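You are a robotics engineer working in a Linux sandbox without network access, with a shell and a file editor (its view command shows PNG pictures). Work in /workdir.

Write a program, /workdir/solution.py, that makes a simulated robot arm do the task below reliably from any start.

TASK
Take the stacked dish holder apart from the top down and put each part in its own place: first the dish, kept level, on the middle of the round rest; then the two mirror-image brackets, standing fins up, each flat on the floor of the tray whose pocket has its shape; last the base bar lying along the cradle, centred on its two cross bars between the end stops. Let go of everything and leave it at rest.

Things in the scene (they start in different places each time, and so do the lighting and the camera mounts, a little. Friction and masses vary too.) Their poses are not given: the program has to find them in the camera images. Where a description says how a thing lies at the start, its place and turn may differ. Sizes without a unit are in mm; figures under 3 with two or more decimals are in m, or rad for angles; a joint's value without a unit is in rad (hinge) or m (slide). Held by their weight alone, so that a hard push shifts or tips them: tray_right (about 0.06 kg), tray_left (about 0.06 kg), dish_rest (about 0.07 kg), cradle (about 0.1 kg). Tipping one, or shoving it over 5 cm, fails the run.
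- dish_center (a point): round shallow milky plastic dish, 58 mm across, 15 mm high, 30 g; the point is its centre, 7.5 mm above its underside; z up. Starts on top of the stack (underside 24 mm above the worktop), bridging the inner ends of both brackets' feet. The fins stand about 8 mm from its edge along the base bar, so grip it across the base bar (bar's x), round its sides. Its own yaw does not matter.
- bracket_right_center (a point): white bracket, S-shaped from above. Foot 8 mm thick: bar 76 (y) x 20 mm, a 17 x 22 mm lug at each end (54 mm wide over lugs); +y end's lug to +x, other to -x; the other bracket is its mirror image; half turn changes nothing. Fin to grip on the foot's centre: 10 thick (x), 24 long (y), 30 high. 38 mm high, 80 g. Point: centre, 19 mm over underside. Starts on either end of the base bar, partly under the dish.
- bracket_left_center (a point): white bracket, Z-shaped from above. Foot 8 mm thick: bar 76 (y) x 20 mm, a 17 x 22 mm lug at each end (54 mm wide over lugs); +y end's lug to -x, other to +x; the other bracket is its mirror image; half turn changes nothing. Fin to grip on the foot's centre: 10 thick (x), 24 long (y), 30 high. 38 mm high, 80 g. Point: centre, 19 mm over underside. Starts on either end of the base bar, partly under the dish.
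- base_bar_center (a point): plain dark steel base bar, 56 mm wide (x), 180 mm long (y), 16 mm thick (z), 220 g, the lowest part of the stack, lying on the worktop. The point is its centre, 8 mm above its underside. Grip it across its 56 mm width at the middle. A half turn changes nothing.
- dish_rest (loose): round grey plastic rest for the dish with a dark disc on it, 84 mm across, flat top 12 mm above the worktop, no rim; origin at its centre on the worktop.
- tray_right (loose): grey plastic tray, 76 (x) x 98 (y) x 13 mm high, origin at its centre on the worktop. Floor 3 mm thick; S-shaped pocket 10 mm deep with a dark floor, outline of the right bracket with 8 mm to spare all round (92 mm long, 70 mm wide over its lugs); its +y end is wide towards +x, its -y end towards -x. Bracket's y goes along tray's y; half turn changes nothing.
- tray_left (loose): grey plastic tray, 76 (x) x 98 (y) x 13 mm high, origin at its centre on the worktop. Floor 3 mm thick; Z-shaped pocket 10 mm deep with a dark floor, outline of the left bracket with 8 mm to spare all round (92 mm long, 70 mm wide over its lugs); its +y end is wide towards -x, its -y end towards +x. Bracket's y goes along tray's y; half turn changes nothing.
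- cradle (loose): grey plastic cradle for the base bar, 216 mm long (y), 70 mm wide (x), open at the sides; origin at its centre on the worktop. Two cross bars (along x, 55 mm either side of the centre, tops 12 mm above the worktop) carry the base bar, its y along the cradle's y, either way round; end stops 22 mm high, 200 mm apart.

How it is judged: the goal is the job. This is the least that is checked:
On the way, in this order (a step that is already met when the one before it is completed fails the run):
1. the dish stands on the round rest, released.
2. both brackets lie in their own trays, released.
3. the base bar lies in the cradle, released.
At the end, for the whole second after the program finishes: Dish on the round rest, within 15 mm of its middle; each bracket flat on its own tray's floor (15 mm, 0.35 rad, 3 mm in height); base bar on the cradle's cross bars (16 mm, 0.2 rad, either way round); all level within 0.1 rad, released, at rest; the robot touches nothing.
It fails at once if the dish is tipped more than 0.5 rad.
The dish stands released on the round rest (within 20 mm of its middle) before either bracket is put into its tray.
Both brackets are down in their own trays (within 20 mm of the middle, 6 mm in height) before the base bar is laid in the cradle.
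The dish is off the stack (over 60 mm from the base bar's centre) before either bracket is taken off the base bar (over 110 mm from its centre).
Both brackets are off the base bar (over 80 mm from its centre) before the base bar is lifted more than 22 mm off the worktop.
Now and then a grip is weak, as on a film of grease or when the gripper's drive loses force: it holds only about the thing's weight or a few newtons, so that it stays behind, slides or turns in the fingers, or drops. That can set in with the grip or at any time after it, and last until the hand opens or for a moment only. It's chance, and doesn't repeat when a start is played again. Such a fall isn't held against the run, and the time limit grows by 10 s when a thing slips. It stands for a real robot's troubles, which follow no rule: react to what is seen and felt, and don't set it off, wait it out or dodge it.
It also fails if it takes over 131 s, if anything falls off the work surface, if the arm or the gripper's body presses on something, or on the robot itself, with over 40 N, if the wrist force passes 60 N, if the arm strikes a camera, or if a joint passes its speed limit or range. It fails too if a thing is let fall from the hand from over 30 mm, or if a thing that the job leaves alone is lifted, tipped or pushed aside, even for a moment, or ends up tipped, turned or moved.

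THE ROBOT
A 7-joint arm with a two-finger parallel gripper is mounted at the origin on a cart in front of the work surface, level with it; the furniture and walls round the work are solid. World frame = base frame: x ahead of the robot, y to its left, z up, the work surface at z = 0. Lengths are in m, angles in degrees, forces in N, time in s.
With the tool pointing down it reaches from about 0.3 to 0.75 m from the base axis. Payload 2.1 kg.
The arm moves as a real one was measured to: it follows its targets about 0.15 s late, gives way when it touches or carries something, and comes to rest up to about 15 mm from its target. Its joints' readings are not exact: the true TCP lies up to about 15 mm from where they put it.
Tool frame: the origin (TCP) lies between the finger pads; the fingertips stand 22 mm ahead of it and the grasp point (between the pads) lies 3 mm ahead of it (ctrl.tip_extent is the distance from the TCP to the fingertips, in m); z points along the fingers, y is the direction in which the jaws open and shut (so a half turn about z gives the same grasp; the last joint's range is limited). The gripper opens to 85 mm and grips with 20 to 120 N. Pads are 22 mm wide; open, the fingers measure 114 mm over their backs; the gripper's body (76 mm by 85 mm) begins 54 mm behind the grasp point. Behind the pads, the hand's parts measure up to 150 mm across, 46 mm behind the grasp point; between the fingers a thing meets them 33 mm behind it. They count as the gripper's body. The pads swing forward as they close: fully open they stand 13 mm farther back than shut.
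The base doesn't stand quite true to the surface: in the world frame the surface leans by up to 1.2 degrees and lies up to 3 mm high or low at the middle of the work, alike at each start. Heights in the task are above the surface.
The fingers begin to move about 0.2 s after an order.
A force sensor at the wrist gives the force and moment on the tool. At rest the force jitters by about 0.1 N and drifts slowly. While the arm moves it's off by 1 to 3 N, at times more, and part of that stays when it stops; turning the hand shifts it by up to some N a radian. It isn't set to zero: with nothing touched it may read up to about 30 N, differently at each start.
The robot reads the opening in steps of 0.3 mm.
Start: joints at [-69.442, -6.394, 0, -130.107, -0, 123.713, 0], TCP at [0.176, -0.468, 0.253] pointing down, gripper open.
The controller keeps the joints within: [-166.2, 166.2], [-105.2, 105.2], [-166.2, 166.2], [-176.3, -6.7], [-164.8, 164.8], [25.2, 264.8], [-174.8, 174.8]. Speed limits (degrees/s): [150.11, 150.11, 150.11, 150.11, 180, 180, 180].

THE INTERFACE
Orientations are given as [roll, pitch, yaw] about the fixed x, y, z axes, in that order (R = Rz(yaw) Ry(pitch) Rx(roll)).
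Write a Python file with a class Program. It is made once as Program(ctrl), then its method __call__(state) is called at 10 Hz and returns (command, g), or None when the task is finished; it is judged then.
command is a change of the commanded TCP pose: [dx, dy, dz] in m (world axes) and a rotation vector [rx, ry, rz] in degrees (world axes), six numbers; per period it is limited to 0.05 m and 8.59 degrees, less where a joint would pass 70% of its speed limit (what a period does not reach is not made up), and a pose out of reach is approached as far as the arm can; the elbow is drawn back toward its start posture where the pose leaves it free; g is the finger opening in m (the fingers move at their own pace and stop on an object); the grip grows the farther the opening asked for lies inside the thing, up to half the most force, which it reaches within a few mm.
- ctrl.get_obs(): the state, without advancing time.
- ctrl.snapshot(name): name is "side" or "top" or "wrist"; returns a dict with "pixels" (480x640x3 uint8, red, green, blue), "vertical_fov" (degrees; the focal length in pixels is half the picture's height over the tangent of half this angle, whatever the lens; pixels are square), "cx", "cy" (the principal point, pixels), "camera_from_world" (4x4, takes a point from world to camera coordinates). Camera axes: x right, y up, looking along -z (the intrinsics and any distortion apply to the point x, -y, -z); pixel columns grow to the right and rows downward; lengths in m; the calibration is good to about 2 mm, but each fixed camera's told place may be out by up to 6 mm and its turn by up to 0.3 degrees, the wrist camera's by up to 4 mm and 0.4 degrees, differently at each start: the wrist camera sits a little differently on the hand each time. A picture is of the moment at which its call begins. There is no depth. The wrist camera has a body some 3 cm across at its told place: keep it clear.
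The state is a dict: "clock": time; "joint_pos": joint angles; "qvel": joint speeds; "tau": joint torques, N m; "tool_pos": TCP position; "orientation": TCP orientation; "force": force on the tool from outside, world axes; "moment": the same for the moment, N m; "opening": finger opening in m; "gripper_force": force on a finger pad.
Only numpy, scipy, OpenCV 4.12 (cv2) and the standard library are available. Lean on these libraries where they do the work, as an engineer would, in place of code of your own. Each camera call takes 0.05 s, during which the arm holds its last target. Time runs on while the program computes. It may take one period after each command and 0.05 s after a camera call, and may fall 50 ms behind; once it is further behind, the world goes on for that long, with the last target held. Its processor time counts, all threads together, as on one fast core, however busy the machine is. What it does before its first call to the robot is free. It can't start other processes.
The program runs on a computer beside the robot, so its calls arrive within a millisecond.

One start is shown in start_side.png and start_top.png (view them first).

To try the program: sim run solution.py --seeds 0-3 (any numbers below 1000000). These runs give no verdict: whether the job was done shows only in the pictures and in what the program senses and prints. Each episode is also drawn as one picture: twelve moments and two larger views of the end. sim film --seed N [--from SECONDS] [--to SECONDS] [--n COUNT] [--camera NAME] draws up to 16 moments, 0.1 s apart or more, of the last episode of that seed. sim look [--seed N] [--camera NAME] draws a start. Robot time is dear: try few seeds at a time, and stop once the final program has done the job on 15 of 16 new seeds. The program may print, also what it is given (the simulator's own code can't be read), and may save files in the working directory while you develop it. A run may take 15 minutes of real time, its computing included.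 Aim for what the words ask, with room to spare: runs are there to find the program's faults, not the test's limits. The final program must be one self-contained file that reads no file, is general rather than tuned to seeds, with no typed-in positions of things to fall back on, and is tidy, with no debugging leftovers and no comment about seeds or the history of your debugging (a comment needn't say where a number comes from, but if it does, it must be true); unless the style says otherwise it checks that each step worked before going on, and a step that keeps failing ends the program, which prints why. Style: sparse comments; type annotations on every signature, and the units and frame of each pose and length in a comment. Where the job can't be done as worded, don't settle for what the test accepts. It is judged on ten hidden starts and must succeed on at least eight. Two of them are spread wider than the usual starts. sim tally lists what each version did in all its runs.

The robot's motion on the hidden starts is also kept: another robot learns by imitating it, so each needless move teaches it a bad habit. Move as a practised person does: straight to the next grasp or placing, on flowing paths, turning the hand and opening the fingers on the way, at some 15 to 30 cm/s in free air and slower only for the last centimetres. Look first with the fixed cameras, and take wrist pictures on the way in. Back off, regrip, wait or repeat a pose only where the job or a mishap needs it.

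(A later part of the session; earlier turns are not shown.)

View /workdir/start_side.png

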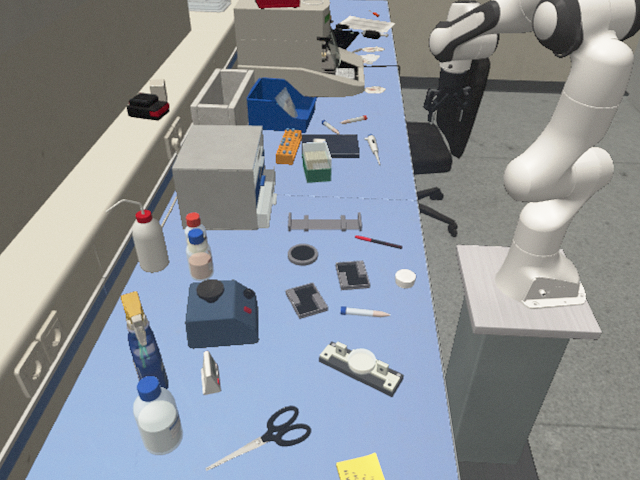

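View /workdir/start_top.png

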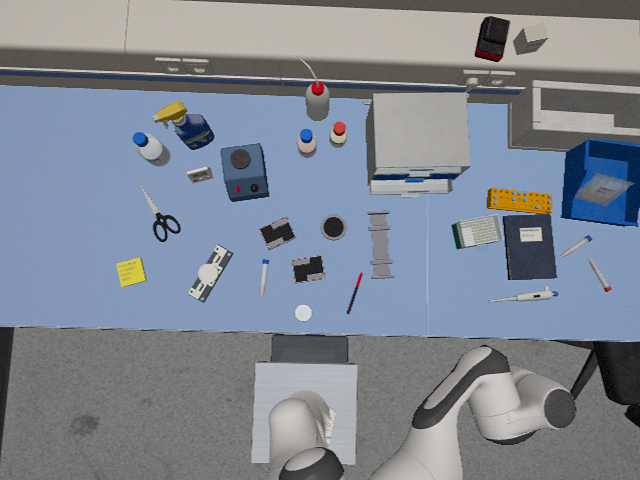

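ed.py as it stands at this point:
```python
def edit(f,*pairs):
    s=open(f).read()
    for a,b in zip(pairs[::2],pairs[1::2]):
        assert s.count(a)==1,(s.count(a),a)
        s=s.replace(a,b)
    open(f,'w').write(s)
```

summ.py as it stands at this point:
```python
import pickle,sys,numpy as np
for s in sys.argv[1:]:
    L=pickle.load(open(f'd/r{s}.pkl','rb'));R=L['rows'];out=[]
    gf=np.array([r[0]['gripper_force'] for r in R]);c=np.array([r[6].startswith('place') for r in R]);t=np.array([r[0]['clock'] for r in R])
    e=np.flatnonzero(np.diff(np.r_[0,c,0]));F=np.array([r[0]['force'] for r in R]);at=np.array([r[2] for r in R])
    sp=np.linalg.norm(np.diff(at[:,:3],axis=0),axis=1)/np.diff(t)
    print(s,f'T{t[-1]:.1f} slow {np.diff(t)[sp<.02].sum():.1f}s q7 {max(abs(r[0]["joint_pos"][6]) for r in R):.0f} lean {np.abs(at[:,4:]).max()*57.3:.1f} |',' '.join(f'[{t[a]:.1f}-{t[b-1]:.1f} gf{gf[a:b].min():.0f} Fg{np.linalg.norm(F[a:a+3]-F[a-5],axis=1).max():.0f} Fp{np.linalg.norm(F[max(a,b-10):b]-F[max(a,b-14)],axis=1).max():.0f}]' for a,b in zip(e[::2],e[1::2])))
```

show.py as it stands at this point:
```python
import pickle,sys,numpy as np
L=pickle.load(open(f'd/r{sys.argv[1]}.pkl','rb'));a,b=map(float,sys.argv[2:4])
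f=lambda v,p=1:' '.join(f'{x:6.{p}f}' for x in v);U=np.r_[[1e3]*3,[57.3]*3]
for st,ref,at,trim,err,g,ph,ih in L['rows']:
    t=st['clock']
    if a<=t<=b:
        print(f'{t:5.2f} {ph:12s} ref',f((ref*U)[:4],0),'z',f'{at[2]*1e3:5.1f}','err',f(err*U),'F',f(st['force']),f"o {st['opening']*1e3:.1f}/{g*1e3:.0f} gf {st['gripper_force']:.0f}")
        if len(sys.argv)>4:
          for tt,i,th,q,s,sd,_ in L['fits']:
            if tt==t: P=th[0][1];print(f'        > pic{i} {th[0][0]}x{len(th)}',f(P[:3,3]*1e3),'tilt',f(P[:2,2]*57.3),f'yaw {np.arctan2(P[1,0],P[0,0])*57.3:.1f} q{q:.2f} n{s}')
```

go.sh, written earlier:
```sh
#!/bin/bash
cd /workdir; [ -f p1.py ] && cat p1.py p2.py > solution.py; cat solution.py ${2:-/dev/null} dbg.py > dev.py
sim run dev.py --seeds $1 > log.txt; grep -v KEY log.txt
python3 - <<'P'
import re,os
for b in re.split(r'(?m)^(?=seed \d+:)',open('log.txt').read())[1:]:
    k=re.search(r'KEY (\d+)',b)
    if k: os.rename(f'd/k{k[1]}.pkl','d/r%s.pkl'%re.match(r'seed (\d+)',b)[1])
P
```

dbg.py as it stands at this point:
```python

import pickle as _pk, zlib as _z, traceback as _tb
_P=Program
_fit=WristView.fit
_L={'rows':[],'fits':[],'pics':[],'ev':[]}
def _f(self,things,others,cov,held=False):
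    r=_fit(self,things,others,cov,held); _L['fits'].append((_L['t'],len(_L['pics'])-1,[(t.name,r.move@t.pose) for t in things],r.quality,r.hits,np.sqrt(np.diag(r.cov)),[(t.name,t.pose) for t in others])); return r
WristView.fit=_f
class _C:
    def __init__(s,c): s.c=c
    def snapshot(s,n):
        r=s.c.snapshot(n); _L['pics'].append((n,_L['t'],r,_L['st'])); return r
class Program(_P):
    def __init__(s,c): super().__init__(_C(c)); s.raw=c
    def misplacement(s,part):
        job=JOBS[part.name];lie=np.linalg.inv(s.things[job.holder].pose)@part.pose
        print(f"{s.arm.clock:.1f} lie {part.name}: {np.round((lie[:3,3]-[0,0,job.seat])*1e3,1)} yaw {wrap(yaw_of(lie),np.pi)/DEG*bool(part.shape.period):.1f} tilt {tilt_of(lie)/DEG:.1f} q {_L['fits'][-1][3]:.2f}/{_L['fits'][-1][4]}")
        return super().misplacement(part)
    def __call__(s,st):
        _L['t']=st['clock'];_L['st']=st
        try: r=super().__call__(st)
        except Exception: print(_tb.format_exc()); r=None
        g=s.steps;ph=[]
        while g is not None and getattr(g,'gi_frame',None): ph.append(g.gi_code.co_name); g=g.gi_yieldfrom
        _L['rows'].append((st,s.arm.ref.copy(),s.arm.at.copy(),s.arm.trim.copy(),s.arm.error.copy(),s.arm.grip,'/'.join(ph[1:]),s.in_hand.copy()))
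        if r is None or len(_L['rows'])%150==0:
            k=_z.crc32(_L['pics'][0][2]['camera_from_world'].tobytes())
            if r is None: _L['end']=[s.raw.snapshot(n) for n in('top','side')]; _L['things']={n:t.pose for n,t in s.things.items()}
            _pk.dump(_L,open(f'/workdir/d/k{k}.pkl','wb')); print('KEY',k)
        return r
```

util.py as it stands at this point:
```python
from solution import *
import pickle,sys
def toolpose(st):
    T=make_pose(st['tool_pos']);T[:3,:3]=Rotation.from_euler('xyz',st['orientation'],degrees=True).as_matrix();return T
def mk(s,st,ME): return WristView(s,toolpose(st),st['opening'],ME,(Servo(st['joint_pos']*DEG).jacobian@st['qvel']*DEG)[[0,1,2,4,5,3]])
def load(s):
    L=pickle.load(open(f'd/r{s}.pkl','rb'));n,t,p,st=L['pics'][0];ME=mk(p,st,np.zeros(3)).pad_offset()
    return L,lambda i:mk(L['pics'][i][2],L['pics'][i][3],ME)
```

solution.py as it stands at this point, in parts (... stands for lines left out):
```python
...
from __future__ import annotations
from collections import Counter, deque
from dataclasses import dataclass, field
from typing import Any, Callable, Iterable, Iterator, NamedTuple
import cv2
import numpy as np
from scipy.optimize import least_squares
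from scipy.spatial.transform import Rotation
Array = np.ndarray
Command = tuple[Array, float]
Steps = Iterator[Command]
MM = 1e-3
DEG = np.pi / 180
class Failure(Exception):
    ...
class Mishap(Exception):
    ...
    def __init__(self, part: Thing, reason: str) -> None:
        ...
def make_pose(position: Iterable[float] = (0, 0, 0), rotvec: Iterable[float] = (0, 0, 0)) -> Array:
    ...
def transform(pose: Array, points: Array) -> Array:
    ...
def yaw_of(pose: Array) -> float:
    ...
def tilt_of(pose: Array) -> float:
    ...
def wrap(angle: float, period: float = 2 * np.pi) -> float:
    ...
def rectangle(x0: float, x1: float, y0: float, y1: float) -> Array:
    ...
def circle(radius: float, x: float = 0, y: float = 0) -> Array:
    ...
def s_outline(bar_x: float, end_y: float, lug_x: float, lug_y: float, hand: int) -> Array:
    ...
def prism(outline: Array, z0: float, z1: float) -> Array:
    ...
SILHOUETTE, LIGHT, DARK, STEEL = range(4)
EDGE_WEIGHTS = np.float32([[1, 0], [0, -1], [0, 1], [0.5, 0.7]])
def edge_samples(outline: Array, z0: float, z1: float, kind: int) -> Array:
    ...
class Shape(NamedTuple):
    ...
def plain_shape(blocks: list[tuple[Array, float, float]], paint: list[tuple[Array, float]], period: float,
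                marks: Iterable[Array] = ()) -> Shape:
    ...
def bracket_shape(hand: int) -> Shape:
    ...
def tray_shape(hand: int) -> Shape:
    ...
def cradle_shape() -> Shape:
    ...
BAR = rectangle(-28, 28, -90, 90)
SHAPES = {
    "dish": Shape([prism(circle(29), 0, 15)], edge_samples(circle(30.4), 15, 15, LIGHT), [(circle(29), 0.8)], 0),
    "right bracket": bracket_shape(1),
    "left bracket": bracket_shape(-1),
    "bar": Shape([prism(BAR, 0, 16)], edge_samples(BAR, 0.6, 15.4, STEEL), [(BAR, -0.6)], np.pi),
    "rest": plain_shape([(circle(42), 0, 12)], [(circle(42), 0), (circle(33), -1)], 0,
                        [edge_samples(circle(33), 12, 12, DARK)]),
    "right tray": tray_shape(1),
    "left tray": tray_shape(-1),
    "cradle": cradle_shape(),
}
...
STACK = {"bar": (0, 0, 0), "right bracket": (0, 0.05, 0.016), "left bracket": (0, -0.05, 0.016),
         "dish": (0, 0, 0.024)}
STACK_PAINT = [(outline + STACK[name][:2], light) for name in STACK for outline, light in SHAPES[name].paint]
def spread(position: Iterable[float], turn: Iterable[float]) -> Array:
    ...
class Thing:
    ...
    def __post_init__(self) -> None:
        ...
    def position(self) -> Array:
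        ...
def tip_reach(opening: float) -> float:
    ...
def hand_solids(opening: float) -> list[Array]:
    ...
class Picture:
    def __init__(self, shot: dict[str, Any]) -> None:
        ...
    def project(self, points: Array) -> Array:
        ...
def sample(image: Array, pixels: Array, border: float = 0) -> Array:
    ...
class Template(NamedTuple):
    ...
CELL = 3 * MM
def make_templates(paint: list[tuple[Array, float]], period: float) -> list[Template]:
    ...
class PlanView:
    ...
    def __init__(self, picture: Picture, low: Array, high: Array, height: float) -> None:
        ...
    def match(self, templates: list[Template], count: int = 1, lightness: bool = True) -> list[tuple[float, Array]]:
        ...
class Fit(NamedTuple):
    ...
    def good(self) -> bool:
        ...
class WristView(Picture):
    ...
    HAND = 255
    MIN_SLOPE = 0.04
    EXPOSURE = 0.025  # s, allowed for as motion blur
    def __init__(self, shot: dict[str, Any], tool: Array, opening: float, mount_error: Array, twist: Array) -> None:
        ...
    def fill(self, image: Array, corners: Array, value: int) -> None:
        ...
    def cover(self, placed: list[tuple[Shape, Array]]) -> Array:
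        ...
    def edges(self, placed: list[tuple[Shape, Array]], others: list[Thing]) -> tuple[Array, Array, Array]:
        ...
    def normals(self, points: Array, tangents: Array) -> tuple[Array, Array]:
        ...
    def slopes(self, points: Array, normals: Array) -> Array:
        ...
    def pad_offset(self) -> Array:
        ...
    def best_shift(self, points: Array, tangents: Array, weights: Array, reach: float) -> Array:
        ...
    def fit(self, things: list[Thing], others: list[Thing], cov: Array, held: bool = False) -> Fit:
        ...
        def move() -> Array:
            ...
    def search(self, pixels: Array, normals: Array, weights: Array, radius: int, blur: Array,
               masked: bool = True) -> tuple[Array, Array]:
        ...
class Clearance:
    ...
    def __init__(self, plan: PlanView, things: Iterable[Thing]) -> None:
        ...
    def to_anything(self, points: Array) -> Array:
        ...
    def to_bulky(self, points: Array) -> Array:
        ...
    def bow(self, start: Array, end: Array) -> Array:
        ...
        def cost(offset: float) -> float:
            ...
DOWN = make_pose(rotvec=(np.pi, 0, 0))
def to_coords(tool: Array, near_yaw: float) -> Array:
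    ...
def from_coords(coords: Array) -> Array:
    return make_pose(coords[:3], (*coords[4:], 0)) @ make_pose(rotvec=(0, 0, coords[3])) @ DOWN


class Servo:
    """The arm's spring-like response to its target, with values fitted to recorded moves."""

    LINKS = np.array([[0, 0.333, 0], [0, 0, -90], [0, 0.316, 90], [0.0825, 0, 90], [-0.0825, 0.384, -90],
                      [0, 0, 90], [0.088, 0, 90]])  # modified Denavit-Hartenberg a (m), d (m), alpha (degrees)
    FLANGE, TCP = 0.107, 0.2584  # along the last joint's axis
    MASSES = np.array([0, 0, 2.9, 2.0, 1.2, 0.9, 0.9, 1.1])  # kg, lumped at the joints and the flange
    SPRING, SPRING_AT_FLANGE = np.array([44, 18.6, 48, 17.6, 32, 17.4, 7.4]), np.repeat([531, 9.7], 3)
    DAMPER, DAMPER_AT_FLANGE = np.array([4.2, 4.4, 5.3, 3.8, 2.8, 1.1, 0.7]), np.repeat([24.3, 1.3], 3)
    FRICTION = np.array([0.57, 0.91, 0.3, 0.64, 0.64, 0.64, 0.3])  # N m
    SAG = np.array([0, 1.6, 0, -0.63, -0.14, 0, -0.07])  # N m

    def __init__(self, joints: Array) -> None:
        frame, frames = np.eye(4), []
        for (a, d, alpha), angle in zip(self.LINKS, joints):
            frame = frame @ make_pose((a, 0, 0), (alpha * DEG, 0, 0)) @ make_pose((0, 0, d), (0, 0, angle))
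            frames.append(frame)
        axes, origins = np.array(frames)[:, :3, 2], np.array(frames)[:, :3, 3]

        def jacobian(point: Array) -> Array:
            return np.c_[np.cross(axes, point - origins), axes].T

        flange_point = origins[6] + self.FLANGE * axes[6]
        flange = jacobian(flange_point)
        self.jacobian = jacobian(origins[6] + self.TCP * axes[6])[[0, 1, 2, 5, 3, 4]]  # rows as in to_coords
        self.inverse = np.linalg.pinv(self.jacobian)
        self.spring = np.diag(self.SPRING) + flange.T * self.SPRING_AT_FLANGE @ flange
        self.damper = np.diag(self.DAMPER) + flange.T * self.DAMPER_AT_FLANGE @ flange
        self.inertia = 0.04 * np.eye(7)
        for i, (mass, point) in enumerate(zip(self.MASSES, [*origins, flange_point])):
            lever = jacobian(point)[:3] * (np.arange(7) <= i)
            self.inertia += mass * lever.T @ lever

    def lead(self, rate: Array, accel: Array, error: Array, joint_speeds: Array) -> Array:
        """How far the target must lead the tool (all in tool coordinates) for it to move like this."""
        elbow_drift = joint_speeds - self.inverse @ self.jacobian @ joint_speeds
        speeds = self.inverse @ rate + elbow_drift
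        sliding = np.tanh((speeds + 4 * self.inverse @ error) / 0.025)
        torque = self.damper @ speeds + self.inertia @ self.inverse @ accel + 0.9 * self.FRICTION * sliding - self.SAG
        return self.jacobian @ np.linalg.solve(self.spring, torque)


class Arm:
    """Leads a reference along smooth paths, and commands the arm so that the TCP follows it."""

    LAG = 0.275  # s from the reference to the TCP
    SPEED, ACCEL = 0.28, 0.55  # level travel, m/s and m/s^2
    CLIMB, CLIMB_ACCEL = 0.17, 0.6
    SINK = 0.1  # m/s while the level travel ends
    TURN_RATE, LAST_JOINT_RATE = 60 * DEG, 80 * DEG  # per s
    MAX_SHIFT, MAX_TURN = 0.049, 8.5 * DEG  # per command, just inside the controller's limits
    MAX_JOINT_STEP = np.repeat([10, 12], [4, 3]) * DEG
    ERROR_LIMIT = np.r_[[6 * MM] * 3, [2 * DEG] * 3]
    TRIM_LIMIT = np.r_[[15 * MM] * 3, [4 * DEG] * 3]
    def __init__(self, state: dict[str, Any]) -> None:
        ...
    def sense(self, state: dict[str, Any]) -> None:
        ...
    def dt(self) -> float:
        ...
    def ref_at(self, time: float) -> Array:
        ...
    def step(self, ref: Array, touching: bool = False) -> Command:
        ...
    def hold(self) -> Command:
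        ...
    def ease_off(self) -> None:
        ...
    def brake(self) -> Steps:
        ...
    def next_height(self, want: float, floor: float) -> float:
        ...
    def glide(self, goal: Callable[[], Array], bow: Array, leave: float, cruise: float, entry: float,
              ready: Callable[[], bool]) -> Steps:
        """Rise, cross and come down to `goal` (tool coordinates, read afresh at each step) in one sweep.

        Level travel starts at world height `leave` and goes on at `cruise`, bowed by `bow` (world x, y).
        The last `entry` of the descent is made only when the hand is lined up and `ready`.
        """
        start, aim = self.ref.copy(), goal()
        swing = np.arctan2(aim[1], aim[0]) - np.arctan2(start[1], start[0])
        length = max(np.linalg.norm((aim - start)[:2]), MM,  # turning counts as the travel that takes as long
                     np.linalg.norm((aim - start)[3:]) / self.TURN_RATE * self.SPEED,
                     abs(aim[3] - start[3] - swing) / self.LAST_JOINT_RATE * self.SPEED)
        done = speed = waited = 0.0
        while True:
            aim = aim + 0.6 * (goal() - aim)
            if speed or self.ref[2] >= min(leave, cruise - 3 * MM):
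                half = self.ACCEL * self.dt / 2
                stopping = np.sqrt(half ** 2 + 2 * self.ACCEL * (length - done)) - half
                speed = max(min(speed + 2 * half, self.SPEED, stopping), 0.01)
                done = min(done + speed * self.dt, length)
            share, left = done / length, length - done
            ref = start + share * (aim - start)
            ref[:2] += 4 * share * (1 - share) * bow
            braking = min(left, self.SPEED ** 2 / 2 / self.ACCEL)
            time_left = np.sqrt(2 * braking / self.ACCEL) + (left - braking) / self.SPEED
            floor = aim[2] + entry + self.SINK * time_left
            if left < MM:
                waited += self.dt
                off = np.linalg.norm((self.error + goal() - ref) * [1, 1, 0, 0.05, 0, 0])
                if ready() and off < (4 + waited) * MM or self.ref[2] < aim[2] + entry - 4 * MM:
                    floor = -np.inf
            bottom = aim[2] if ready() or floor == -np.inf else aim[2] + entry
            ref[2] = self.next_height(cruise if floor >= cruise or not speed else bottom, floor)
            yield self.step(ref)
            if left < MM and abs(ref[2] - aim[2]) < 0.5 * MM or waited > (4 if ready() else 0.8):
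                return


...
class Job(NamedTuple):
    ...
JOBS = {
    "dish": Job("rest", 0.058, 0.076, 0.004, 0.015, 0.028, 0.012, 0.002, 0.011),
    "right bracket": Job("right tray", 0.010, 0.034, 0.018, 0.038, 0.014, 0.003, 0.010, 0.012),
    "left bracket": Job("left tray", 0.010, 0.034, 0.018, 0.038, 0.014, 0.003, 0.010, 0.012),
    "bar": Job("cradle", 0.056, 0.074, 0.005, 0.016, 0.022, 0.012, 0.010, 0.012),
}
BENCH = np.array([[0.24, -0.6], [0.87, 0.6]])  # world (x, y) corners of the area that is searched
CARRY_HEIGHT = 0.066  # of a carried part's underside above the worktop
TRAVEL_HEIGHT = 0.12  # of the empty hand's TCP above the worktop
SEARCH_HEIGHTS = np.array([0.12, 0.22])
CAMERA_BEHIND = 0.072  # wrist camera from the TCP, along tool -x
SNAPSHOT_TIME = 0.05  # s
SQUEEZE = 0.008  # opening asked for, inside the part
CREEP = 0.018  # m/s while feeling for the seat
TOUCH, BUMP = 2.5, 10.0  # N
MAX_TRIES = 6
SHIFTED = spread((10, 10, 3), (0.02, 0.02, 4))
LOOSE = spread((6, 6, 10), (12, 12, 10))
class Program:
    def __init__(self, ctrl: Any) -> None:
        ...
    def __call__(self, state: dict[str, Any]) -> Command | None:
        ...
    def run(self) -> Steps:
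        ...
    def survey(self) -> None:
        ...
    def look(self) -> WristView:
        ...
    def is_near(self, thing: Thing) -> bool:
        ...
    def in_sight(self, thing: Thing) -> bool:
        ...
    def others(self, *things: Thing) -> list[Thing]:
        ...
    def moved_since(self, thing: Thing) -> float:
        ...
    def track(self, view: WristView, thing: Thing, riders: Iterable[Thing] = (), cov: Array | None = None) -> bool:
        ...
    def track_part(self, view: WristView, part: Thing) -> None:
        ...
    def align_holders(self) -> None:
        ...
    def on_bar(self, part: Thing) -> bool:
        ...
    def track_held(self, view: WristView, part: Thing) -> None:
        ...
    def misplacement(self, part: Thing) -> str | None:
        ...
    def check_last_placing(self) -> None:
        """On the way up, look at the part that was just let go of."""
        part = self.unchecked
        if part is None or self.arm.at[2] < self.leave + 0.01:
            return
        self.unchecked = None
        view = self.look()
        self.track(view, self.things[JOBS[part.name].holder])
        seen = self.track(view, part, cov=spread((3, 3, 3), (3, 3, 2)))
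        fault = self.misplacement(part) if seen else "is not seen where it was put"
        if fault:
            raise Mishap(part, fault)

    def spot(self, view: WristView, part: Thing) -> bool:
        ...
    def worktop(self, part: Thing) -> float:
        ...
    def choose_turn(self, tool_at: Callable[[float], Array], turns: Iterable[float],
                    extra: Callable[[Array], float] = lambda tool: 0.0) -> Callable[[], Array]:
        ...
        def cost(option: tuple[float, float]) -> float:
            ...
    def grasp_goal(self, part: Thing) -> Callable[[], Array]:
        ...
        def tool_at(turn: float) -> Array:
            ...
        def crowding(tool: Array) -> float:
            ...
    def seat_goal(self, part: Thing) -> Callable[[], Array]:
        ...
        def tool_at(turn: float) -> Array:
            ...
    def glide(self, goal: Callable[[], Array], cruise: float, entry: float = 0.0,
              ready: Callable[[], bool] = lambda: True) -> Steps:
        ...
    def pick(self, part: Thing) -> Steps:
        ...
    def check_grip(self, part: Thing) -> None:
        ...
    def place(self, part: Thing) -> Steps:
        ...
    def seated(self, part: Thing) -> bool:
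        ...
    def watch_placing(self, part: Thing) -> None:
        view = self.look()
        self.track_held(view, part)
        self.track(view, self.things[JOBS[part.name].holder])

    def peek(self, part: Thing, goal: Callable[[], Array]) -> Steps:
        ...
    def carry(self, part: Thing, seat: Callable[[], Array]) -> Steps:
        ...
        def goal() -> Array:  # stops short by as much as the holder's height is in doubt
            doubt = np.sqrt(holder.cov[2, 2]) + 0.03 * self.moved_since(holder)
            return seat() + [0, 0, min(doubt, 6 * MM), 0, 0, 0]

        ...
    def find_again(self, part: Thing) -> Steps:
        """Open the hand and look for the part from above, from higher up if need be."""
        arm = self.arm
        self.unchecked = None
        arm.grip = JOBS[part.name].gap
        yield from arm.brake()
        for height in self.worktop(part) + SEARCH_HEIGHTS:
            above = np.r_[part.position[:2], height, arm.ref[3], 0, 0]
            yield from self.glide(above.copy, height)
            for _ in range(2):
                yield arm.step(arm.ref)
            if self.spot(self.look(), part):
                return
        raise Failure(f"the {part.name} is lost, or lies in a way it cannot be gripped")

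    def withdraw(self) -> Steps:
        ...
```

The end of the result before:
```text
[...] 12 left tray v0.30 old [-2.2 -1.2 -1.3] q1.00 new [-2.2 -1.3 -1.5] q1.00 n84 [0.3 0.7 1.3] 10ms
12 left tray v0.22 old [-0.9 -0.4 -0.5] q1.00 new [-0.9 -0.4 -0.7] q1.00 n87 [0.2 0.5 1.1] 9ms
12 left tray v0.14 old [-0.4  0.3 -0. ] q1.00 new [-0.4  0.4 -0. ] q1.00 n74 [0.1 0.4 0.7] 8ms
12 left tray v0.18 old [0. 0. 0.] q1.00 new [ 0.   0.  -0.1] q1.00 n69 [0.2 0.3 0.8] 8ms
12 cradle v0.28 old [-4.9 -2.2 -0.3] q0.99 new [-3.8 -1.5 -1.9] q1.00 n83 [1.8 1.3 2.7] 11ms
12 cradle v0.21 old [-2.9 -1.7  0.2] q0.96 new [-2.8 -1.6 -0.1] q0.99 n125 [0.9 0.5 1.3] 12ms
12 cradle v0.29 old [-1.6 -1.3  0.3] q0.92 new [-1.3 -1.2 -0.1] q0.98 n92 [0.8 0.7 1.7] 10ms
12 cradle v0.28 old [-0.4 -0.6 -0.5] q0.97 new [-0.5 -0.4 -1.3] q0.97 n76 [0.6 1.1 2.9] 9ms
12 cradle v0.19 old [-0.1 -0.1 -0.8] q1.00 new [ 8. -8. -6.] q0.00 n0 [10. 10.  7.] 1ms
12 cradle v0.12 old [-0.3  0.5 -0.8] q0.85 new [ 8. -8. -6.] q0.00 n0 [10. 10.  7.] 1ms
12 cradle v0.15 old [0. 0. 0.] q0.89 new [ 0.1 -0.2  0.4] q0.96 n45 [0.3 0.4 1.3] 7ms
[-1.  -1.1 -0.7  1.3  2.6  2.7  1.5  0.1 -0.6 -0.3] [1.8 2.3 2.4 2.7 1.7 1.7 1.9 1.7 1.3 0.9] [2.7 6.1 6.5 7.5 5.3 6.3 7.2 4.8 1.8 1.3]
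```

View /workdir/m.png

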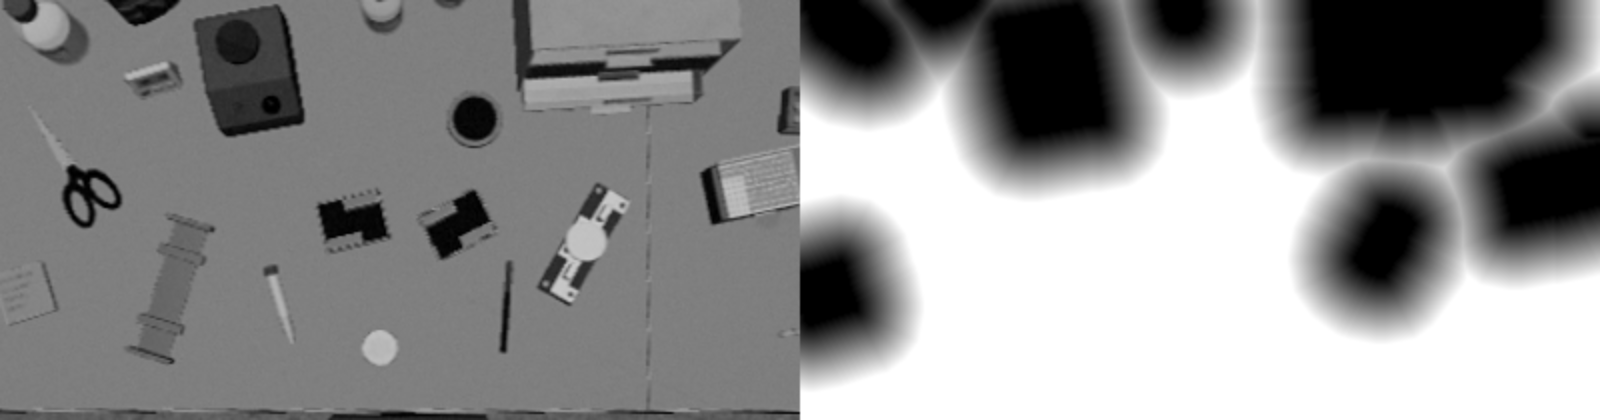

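```bash
cd /workdir; python3 - <<'E'
from ed import edit
edit('p2.py',
'[0, 0, 2.9, 2.0, 1.2, 0.9, 0.9, 1.1]','[0, 0, 3.1, 2.2, 1.4, 1.1, 1.1, 1.3]',
'min(doubt, 6 * MM)','min(MM + doubt, 6 * MM)',
'aim = aim + 0.6 * (goal() - aim)','aim = aim + np.clip(0.6 * (goal() - aim), -self.AIM_STEP, self.AIM_STEP)',
'    ERROR_LIMIT =','    AIM_STEP = np.r_[[12 * MM] * 3, [5 * DEG] * 3]\n    ERROR_LIMIT =',
'[1, 1, 0, 0.05, 0, 0]','[1, 1, 0, 0.05, 0.05, 0.05]',
'''        yield from arm.brake()
''','''        self.leave = self.worktop(part) + 0.075
        yield from arm.brake()
''',
'''            if self.spot(self.look(), part):
                return
''','''            view = self.look()
            if self.spot(view, part):
                if self.track(view, self.things[JOBS[part.name].holder]) and self.misplacement(part) is None:
                    self.placed.add(part)
                return
''')
E
cat > inj.py <<'E'

import zlib as _zz
_Q=Program
class Program(_Q):
    plan=None;n=0
    def __call__(s,st):
        r=super().__call__(st)
        if s.plan is None:
            rg=np.random.default_rng(_zz.crc32(s.things['bar'].pose.round(2).tobytes())+SALT)
            s.plan={n:int(rg.choice([0,1,2,5,8,11,14,17])) for n in rg.choice(list(JOBS),2,replace=False)};s.left=0;print('INJECT',s.plan)
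        g=s.steps.gi_yieldfrom
        if r is not None and g is not None and g.gi_code.co_name=='place':
            name=g.gi_frame.f_locals['part'].name
            if s.plan.get(name)==s.n: s.left=2;del s.plan[name];print(f"{st['clock']:.1f} drop {name}")
            s.n+=1
            if s.left: s.left-=1;return r[0],JOBS[name].width+.003
        else: s.n=0
        return r
SALT=0
E
./go.sh 11,13; python3 summ.py 11 13;  ./go.sh 14-17 inj.py
```

```text
seed 11: ran (29.81 s, 0.66 s of it while the program computed)
  peaks (forces smoothed over 0.04 s; joint_speed as a share of its limit): {'wrist_N': 11.06, 'joint_speed': 0.49}
  printed:
    8.7 lie dish: [ 1.  -1.4  1.2] yaw -0.0 tilt 1.0 q 1.00/49
    14.4 lie left bracket: [-1.7 -1.2 -0.3] yaw 0.5 tilt 2.4 q 0.86/64
    20.8 lie right bracket: [-1.6  1.1  0.7] yaw 0.0 tilt 1.7 q 0.86/60
    28.1 lie bar: [-0.2 -1.  -0.4] yaw 0.1 tilt 0.5 q 0.96/93
    All four parts are in their places.
seed 13: ran (29.5 s, 0.7 s of it while the program computed)
  peaks (forces smoothed over 0.04 s; joint_speed as a share of its limit): {'wrist_N': 11.06, 'joint_speed': 0.51}
  printed:
    Trying again: the dish slipped out of the fingers.
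    4.5 lie dish: [-190.7 -167.6   19.9] yaw 0.0 tilt 0.3 q 1.00/34
    8.0 lie dish: [-2.2  1.2 11.4] yaw 0.0 tilt 0.0 q 0.91/53
    8.7 lie dish: [-1.8 -2.3 11. ] yaw 0.0 tilt 0.3 q 0.93/55
    9.4 lie dish: [-0.3 -1.  10.9] yaw 0.0 tilt 0.3 q 0.97/56
    10.2 lie dish: [-2.  -0.4  4.9] yaw 0.0 tilt 2.0 q 0.82/40
    16.1 lie right bracket: [0.8 0.5 0.6] yaw -0.0 tilt 2.7 q 0.93/69
    21.4 lie left bracket: [ 0.2 -0.1  0.8] yaw -0.8 tilt 2.3 q 0.94/65
    27.8 lie bar: [-0.6 -2.2  0.1] yaw -0.1 tilt 0.7 q 0.96/91
    All four parts are in their places.
seed 11 drawn, picture: /workdir/pics/film_44_11.png
seed 13 drawn, picture: /workdir/pics/film_44_13.png
2 run
11 T28.4 slow 6.2s q7 108 lean 1.3 | [5.1-8.0 gf63 Fg1 Fp9] [10.7-13.8 gf60 Fg2 Fp4] [16.6-20.1 gf59 Fg2 Fp7] [23.4-27.6 gf69 Fg15 Fp8]
13 T28.1 slow 7.0s q7 83 lean 2.1 | [3.1-3.5 gf0 Fg2 Fp3] [5.8-9.6 gf3 Fg1 Fp9] [12.5-15.4 gf59 Fg2 Fp7] [18.4-20.8 gf59 Fg2 Fp7] [23.3-27.2 gf68 Fg3 Fp7]
seed 14: ran (27.65 s, 0.65 s of it while the program computed)
  peaks (forces smoothed over 0.04 s; joint_speed as a share of its limit): {'wrist_N': 15.74, 'joint_speed': 0.45}
  printed:
    INJECT {np.str_('left bracket'): 2, np.str_('dish'): 14}
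    4.5 drop dish
    6.0 lie dish: [ 0.9 -0.7 -0.1] yaw -0.0 tilt 0.4 q 1.00/49
    7.9 drop left bracket
    Trying again: the left bracket slipped out of the fingers.
    14.4 lie left bracket: [-0.5  1.3 -0.8] yaw 0.2 tilt 2.0 q 0.86/62
    20.1 lie right bracket: [-0.9 -0.3  0.1] yaw -0.0 tilt 2.6 q 0.88/65
    25.9 lie bar: [-1.2 -2.9 -0. ] yaw 0.4 tilt 0.6 q 0.98/96
    All four parts are in their places.
seed 15: ran (34.23 s, 0.78 s of it while the program computed)
  peaks (forces smoothed over 0.04 s; joint_speed as a share of its limit): {'wrist_N': 12.97, 'joint_speed': 0.49}
  printed:
    INJECT {np.str_('bar'): 14, np.str_('left bracket'): 14}
    7.7 lie dish: [ 1.2 -0.4  1. ] yaw -0.0 tilt 1.8 q 1.00/49
    10.9 drop left bracket
    Trying again: the left bracket slipped out of the fingers.
    12.8 lie left bracket: [ 12.9 -42.2   9.3] yaw -1.7 tilt 2.9 q 1.00/64
    16.4 lie left bracket: [-1.3  1.9  0.9] yaw -0.4 tilt 2.2 q 0.89/66
    22.5 lie right bracket: [-0.3 -0.3  2.6] yaw 0.1 tilt 2.2 q 0.87/62
    26.2 drop bar
    Trying again: the bar slipped out of the fingers.
    28.0 lie bar: [258.7  14.4 -17.4] yaw -45.6 tilt 1.0 q 1.00/34
    32.5 lie bar: [-3.4 -1.8 -0.2] yaw 0.7 tilt 0.3 q 0.97/92
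    All four parts are in their places.
seed 16: ran (32.21 s, 0.66 s of it while the program computed)
  peaks (forces smoothed over 0.04 s; joint_speed as a share of its limit): {'wrist_N': 10.55, 'joint_speed': 0.46}
  printed:
    INJECT {np.str_('right bracket'): 0, np.str_('dish'): 2}
    3.3 drop dish
    Trying again: the dish slipped out of the fingers.
    9.4 lie dish: [-0.8 -0.8  0.4] yaw -0.0 tilt 0.1 q 1.00/49
    14.5 lie left bracket: [-1.7 -1.8 -0.6] yaw -0.5 tilt 1.7 q 0.88/68
    17.0 drop right bracket
    Trying again: the right bracket slipped out of the fingers.
    23.4 lie right bracket: [-0.9  0.5 -0.1] yaw 0.0 tilt 1.3 q 0.89/66
    30.5 lie bar: [-1.6 -3.6  0.9] yaw -0.1 tilt 1.6 q 0.98/96
    All four parts are in their places.
seed 17: stopped at 33.35 s: the program stopped with an error, or used up its computing time (33.35 s, 0.75 s of it while the program computed)
  peaks (forces smoothed over 0.04 s; joint_speed as a share of its limit): {'wrist_N': 19.33, 'joint_speed': 0.53}
  printed:
    Traceback (most recent call last):
      File "/workdir/dev.py", line 1144, in __call__
    OSError: [Errno 27] File too large
    INJECT {np.str_('dish'): 8, np.str_('right bracket'): 5}
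    5.2 drop dish
    Trying again: the dish slipped out of the fingers.
    7.0 lie dish: [-135.4  113.2  -11.2] yaw -0.0 tilt 5.1 q 0.92/110
    11.2 lie dish: [-0.  -0.4  0.8] yaw -0.0 tilt 0.5 q 1.00/48
    16.4 lie left bracket: [-0.2  0.8 -0.1] yaw 0.3 tilt 2.0 q 0.86/60
    18.6 drop right bracket
    Trying again: the right bracket slipped out of the fingers.
    20.3 lie right bracket: [-23.2 216.5  -0.4] yaw -32.2 tilt 6.0 q 1.00/31
    Trying again: the right bracket was not reached: the fingers came down on something.
    22.1 lie right bracket: [-21.4 217.5   0.6] yaw -28.1 tilt 17.8 q 1.00/31
    26.6 lie right bracket: [-1.1 -1.8 -0.5] yaw 0.4 tilt 1.2 q 0.91/60
    32.9 lie bar: [ 0.7 -0.1 -1.7] yaw 0.3 tilt 0.5 q 0.96/93
    All four parts are in their places.
seed 14 drawn, picture: /workdir/pics/film_48_14.png
seed 15 drawn, picture: /workdir/pics/film_48_15.png
seed 16 drawn, picture: /workdir/pics/film_48_16.png
seed 17 drawn, picture: /workdir/pics/film_48_17.png
4 run
```

```bash
cd /workdir; python3 - <<'E'
from ed import edit
edit('dbg.py',"if r is None or len(_L['rows'])%150==0:","if r is None:","            _pk.dump(","            for p in _L['pics']: p[2]['pixels']=cv2.imencode('.jpg',p[2]['pixels'],[1,95,cv2.IMWRITE_JPEG_SAMPLING_FACTOR,cv2.IMWRITE_JPEG_SAMPLING_FACTOR_444])[1]\n            _pk.dump(")
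edit('util.py',"'rb'));n,t,p,st","'rb'))\n    for p in L['pics']:\n        if p[2]['pixels'].ndim<3: p[2]['pixels']=cv2.imdecode(p[2]['pixels'],1)\n    n,t,p,st")
E
python3 show.py 13 2.9 4 | cut -c1-150;python3 show.py 13 5.6 8.2 | cut -c1-150; python3 show.py 11 22.7 23.8 f| cut -c1-150; python3 - <<'E'
import pickle,numpy as np
np.set_printoptions(precision=3,suppress=True)
R=pickle.load(open('d/r13.pkl','rb'))['rows']
b=[r[0] for r in R if 7.2<r[0]['clock']<7.5][0]
for r in R:
    s=r[0]
    if 7.8<s['clock']<9.6: print(round(s['clock'],2),s['force']-b['force'],s['moment']-b['moment'])
E
sim film --seed 17 --from 18.4 --to 23 --n 12 --camera wrist; sim film --seed 13 --from 8.6 --to 8.8 --n 2 --camera side
```

```text
 2.90 pick         ref    496   -289     50    -29 z  50.6 err   -1.1    0.6   -0.3   -0.1   -0.2    0.0 F   -1.3   10.8    3.3 o 75.9/50 gf 0
 3.00 pick         ref    496   -289     50    -29 z  50.7 err   -1.7   -0.4   -0.3   -0.3   -0.1    0.0 F   -1.2   10.9    3.3 o 63.1/50 gf 0
 3.10 place/carry  ref    496   -289     56    -29 z  52.7 err   -2.1    0.6   -2.3   -0.3    0.2    0.1 F   -1.5   10.8    3.8 o 56.6/50 gf 63
 3.20 place/carry  ref    496   -289     68    -29 z  52.3 err   -1.4    1.0   -1.9   -0.2    0.2   -0.0 F   -1.1   10.7    2.8 o 56.6/50 gf 63
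 3.30 place/carry  ref    496   -289     81    -29 z  53.4 err   -1.4    1.0   -1.5   -0.0    0.2    0.0 F   -1.2   10.3    2.1 o 57.3/50 gf 21
 3.40 place/carry  ref    496   -280     90    -29 z  58.9 err   -1.1    0.7    0.5    0.3    0.1    0.1 F   -1.1   10.8    1.2 o 58.0/50 gf 3
 3.50 place/carry  ref    496   -263     95    -29 z  69.4 err   -1.2    0.6    2.2    0.4   -0.0    0.1 F   -1.8   11.0    2.8 o 53.9/50 gf 0
 3.60 find_again/brake ref    495   -253     97    -29 z  80.9 err   -1.3   -0.6    2.5    0.4   -0.0    0.1 F   -0.8    9.9    3.3 o 50.2/76 gf 0
 3.70 find_again/brake ref    495   -248     98    -29 z  89.7 err   -2.1   -1.5    1.4   -0.0   -0.1    0.2 F   -2.2   10.0    2.0 o 49.8/76 gf 0
 3.80 find_again/glide ref    495   -254    105    -29 z  95.2 err   -2.2   -0.1   -0.0   -0.2   -0.0    0.2 F   -1.1   11.2    3.8 o 49.8/76 gf 0
 3.90 find_again/glide ref    495   -265    117    -29 z  97.9 err   -1.0    0.3   -0.4   -0.2    0.1    0.1 F   -1.2   11.7    3.1 o 63.1/76 gf 0
 4.00 find_again/glide ref    496   -278    123    -29 z 101.3 err   -0.3    1.8   -1.2   -0.2    0.2    0.1 F   -0.5   11.2    2.6 o 75.6/76 gf 0
 5.65 pick         ref    495   -288     50    -29 z  51.2 err    0.4   -0.5   -1.5   -0.2   -0.2   -0.0 F   -1.0   10.6    3.4 o 63.1/50 gf 0
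 5.75 place/carry  ref    495   -288     56    -29 z  53.0 err   -0.6    0.2   -3.3   -0.2   -0.1    0.1 F   -0.8   10.4    3.8 o 56.3/50 gf 65
 5.85 place/carry  ref    495   -288     68    -29 z  52.2 err   -0.3   -0.1   -2.5   -0.2   -0.1    0.1 F   -1.1   11.0    2.6 o 56.3/50 gf 65
 5.95 place/carry  ref    495   -288     78    -29 z  52.9 err   -0.4    0.1   -1.7   -0.2   -0.1    0.1 F   -1.4   10.9    2.7 o 56.3/50 gf 65
 6.05 place/carry  ref    494   -279     84    -29 z  58.0 err   -0.5    0.5    0.7   -0.2    0.0    0.1 F   -0.7   10.5    2.7 o 56.3/50 gf 65
 6.15 place/carry  ref    494   -262     86    -29 z  67.2 err   -0.5    1.0    3.1   -0.1    0.1    0.0 F   -0.3   10.4    2.6 o 56.6/50 gf 53
 6.25 place/carry  ref    498   -222     86    -29 z  76.4 err   -1.0    0.0    3.4   -0.1    0.1    0.0 F   -0.6    9.2    3.5 o 58.0/50 gf 3
 6.40 place/carry  ref    505   -193     86    -29 z  84.7 err   -1.8    1.5    1.0   -0.2    0.2    0.1 F    0.2    9.5    4.3 o 55.9/50 gf 67
 6.50 place/carry  ref    519   -166     86    -29 z  86.0 err   -0.1    3.6    0.0   -0.0    0.2   -0.2 F   -0.9    8.3    2.0 o 55.9/50 gf 67
 6.60 place/carry  ref    537   -145     86    -29 z  86.6 err   -0.8   -2.4   -0.5   -0.0    0.1   -0.3 F   -1.4   10.9    2.3 o 55.9/50 gf 67
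 6.70 place/carry  ref    561   -129     86    -29 z  87.1 err   -0.9   -4.0   -1.0   -0.1    0.1   -0.1 F   -0.7   10.8    2.2 o 55.9/50 gf 67
 6.80 place/carry  ref    589   -120     86    -29 z  87.5 err    1.6   -1.7   -1.4   -0.0    0.1    0.2 F   -1.2   11.6    3.1 o 55.9/50 gf 67
 6.90 place/carry  ref    635   -116     86    -28 z  87.8 err    2.1    1.8   -1.7    0.0    0.0    0.2 F   -3.5   11.5    2.8 o 55.9/50 gf 67
 7.05 place/carry  ref    669   -119     73    -28 z  86.3 err    2.9    3.7   -0.2    0.1   -0.2    0.1 F   -0.2    9.5    3.1 o 55.9/50 gf 67
 7.20 place/carry  ref    685   -122     61    -28 z  83.8 err    8.2    2.4    2.3    0.0   -0.4    0.1 F   -0.7   11.5    4.0 o 55.9/50 gf 67
 7.35 place/carry  ref    685   -122     54    -28 z  76.7 err    6.3   -0.2   -1.9   -0.0   -0.4    0.1 F    0.4    9.2    4.4 o 55.9/50 gf 67
 7.50 place/carry  ref    686   -126     54    -28 z  61.7 err    3.8   -1.2    1.3   -0.1   -0.4    0.1 F    0.4   10.4    3.3 o 55.9/50 gf 67
 7.65 place/carry  ref    686   -128     49    -28 z  53.0 err    2.3    0.1    2.5   -0.1   -0.3   -0.1 F   -0.1   10.8    3.2 o 55.9/50 gf 67
 7.75 place/carry  ref    686   -129     45    -28 z  53.2 err    2.4   -0.3    1.1    0.0   -0.2   -0.1 F   -0.6   10.9    3.6 o 55.9/50 gf 67
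 7.85 place/carry  ref    686   -129     44    -28 z  52.4 err    3.1    0.0    0.5    0.2   -0.0   -0.1 F   -1.4   11.5    7.2 o 55.9/50 gf 67
 7.95 place/carry  ref    686   -129     65    -28 z  52.3 err    2.6   -0.6   -4.7    0.3    0.0    0.0 F   -1.2   11.5    6.6 o 55.9/50 gf 67
 8.10 place/carry  ref    685   -129     59    -28 z  52.3 err    2.6   -0.6   -8.0    0.3    0.1    0.1 F   -1.9   11.3    6.0 o 55.9/50 gf 67
 8.20 place/carry  ref    685   -129     52    -28 z  54.3 err    2.3    0.1    0.1    0.3    0.1    0.1 F   -1.1   10.3    2.4 o 55.9/50 gf 67
22.76 pick         ref    566    302     24     46 z  45.3 err   -0.6   -4.7    2.6    0.0   -0.4    0.2 F   -3.7    4.2   -4.1 o 73.9/74 gf 0
        > pic46 barx1  565.6  300.8   -0.2 tilt    0.3    0.4 yaw -43.5 q1.00 n96
22.91 pick         ref    566    301     22     46 z  29.8 err   -0.8   -1.8    4.2    0.1    0.1   -0.3 F   -3.2    3.2   -3.6 o 73.9/74 gf 0
23.01 pick         ref    566    301     22     46 z  24.8 err   -0.4    0.5    3.0    0.3    0.3   -0.6 F   -3.6    2.9   -2.7 o 73.9/48 gf 0
23.11 pick         ref    566    301     22     46 z  23.2 err   -0.2    0.3    0.1    0.4    0.3   -0.5 F   -3.3    3.1   -2.9 o 73.9/48 gf 0
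23.21 pick         ref    566    301     22     46 z  23.0 err   -0.3   -0.3   -1.3    0.4    0.2   -0.4 F   -3.3    3.1   -2.6 o 73.9/48 gf 0
23.31 pick         ref    566    301     22     46 z  22.3 err    0.0   -0.3   -0.6    0.4    0.2   -0.4 F   -3.1    3.3   -2.7 o 61.0/48 gf 0
23.41 place/carry  ref    566    301     28     46 z  24.0 err   -0.8   -0.7   -2.3    0.4    0.0   -0.1 F   -3.2    3.3   -3.7 o 54.2/48 gf 69
23.51 place/carry  ref    566    301     40     46 z  22.6 err    0.2    0.2   -0.9    0.4    0.2   -0.3 F   -5.8    2.4   11.1 o 54.2/48 gf 71
23.61 place/carry  ref    566    301     57     46 z  23.1 err    0.1    0.1    0.1    0.3    0.2   -0.2 F   -3.5    3.4   -5.8 o 54.2/48 gf 69
23.71 place/carry  ref    565    296     71     46 z  27.4 err   -0.2    0.1    3.2    0.1    0.2   -0.1 F   -3.9    3.5   -6.7 o 54.2/48 gf 69
7.85 [-1.732  2.245  2.838] [-0.248  0.014  0.032]
7.95 [-1.539  2.249  2.261] [-0.163  0.019  0.014]
8.1 [-2.233  2.097  1.616] [-0.118  0.09   0.005]
8.2 [-1.473  1.121 -1.994] [-0.012  0.143  0.002]
8.3 [-1.35   2.093 -0.824] [-0.006  0.156 -0.011]
8.4 [-1.486  1.605 -0.371] [-0.137  0.099 -0.005]
8.5 [-1.339  1.082  0.298] [-0.17   0.078 -0.027]
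8.6 [-1.588  0.921  2.867] [-0.334  0.009 -0.053]
8.75 [-2.908  0.891  3.329] [-0.315  0.136 -0.072]
8.85 [-1.226  1.387 -1.585] [-0.027  0.134 -0.008]
8.95 [-2.017  1.397 -0.93 ] [-0.012  0.147 -0.01 ]
9.05 [-1.126  1.613 -0.187] [-0.117  0.105 -0.03 ]
9.15 [-2.082  1.255  0.994] [-0.154  0.12  -0.035]
9.25 [-2.729  1.821  3.229] [-0.285  0.081 -0.059]
9.35 [-3.331  2.071  5.523] [-0.371  0.03  -0.085]
9.5 [-2.501  1.689  6.541] [-0.475 -0.063 -0.055]
picture: /workdir/pics/part_1_17.png
picture: /workdir/pics/part_2_13.png
```

View /workdir/pics/part_1_17.png

```bash
cd /workdir; cat > t6.py <<'E'
from util import *
np.set_printoptions(precision=3,suppress=True,linewidth=200)
L,V=load(13)
class C:
    def snapshot(s,n): return L['pics'][1][2]
P=Program(C());P.survey();c=P.clearance;p=P.things['rest'].position;print(p,P.things['bar'].position,L['things']['rest'][:3,3])
for y in range(-90,91,15):
    T=make_pose(p,(0,0,y*DEG))@DOWN;print(y,c.to_bulky(transform(T,np.c_[rectangle(-18,18,-68,68),np.zeros(4)])[:,:2]))
E
python3 t6.py
```

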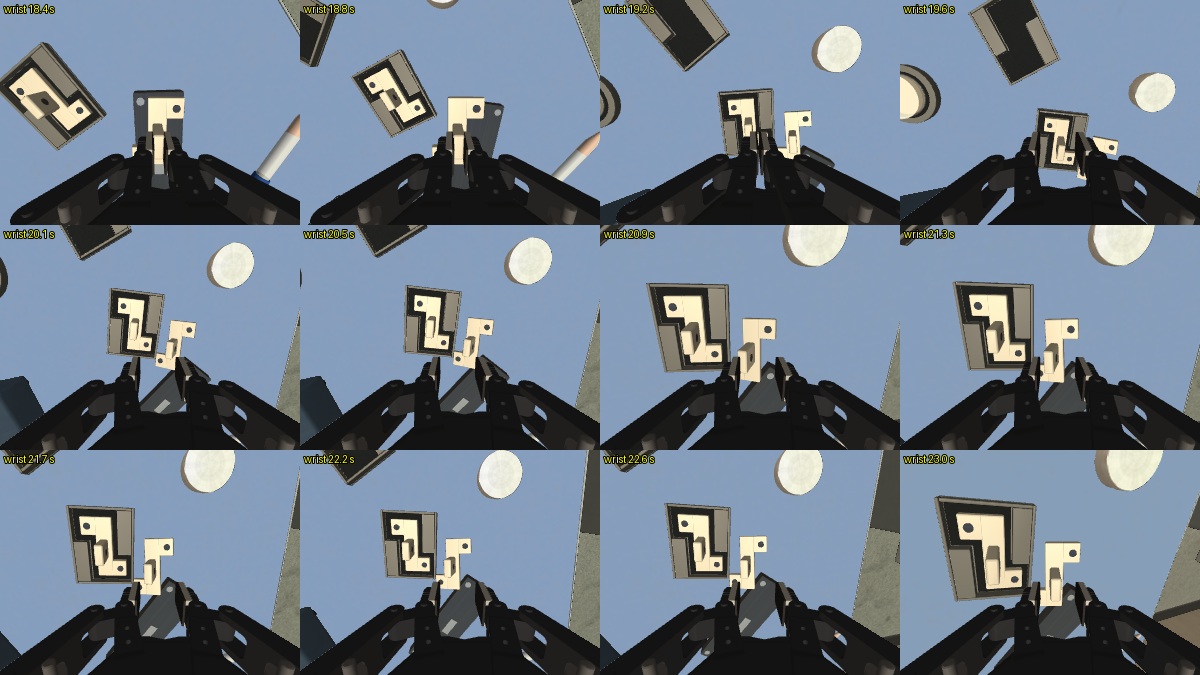

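```text
[ 0.69  -0.114  0.   ] [ 0.504 -0.279  0.   ] [ 0.685 -0.13   0.003]
-90 [0.081 0.045 0.096 0.12 ]
-75 [0.099 0.063 0.081 0.109]
-60 [0.108 0.081 0.066 0.096]
-45 [0.113 0.099 0.05  0.08 ]
-30 [0.125 0.109 0.031 0.066]
-15 [0.14  0.113 0.013 0.049]
0 [0.143 0.125 0.004 0.031]
15 [0.142 0.14  0.007 0.012]
30 [0.134 0.143 0.015 0.004]
45 [0.129 0.142 0.029 0.007]
60 [0.12  0.134 0.045 0.016]
75 [0.109 0.129 0.063 0.029]
90 [0.096 0.12  0.081 0.045]
```

```bash
cd /workdir; cat > t7.py <<'E'
from util import *
d=pickle.load(open('d/s13.pkl','rb'));S=Picture(d['side']);T=Picture(d['top'])
im=cv2.resize(S.pixels[100:360,150:420,::-1],None,fx=5,fy=5,interpolation=2)
for (x,y),c in (((.705,-.19),(0,0,255)),((.685,.14),(0,255,0)),((.61,-.46),(0,255,255))):
  p=np.array([x,y,.014]);e=np.linalg.inv(T.view)[:3,3]
  for h in(0,.02,.04,.06,.08,.1,.12,.14):
    q=e+(p-e)*(h-e[2])/(p[2]-e[2]);cv2.circle(im,tuple(((S.project(q)-[150,100]+.5)*5).astype(int)),3,c,-1)
cv2.imwrite('m.png',im)
E
python3 t7.py
```

View /workdir/m.png

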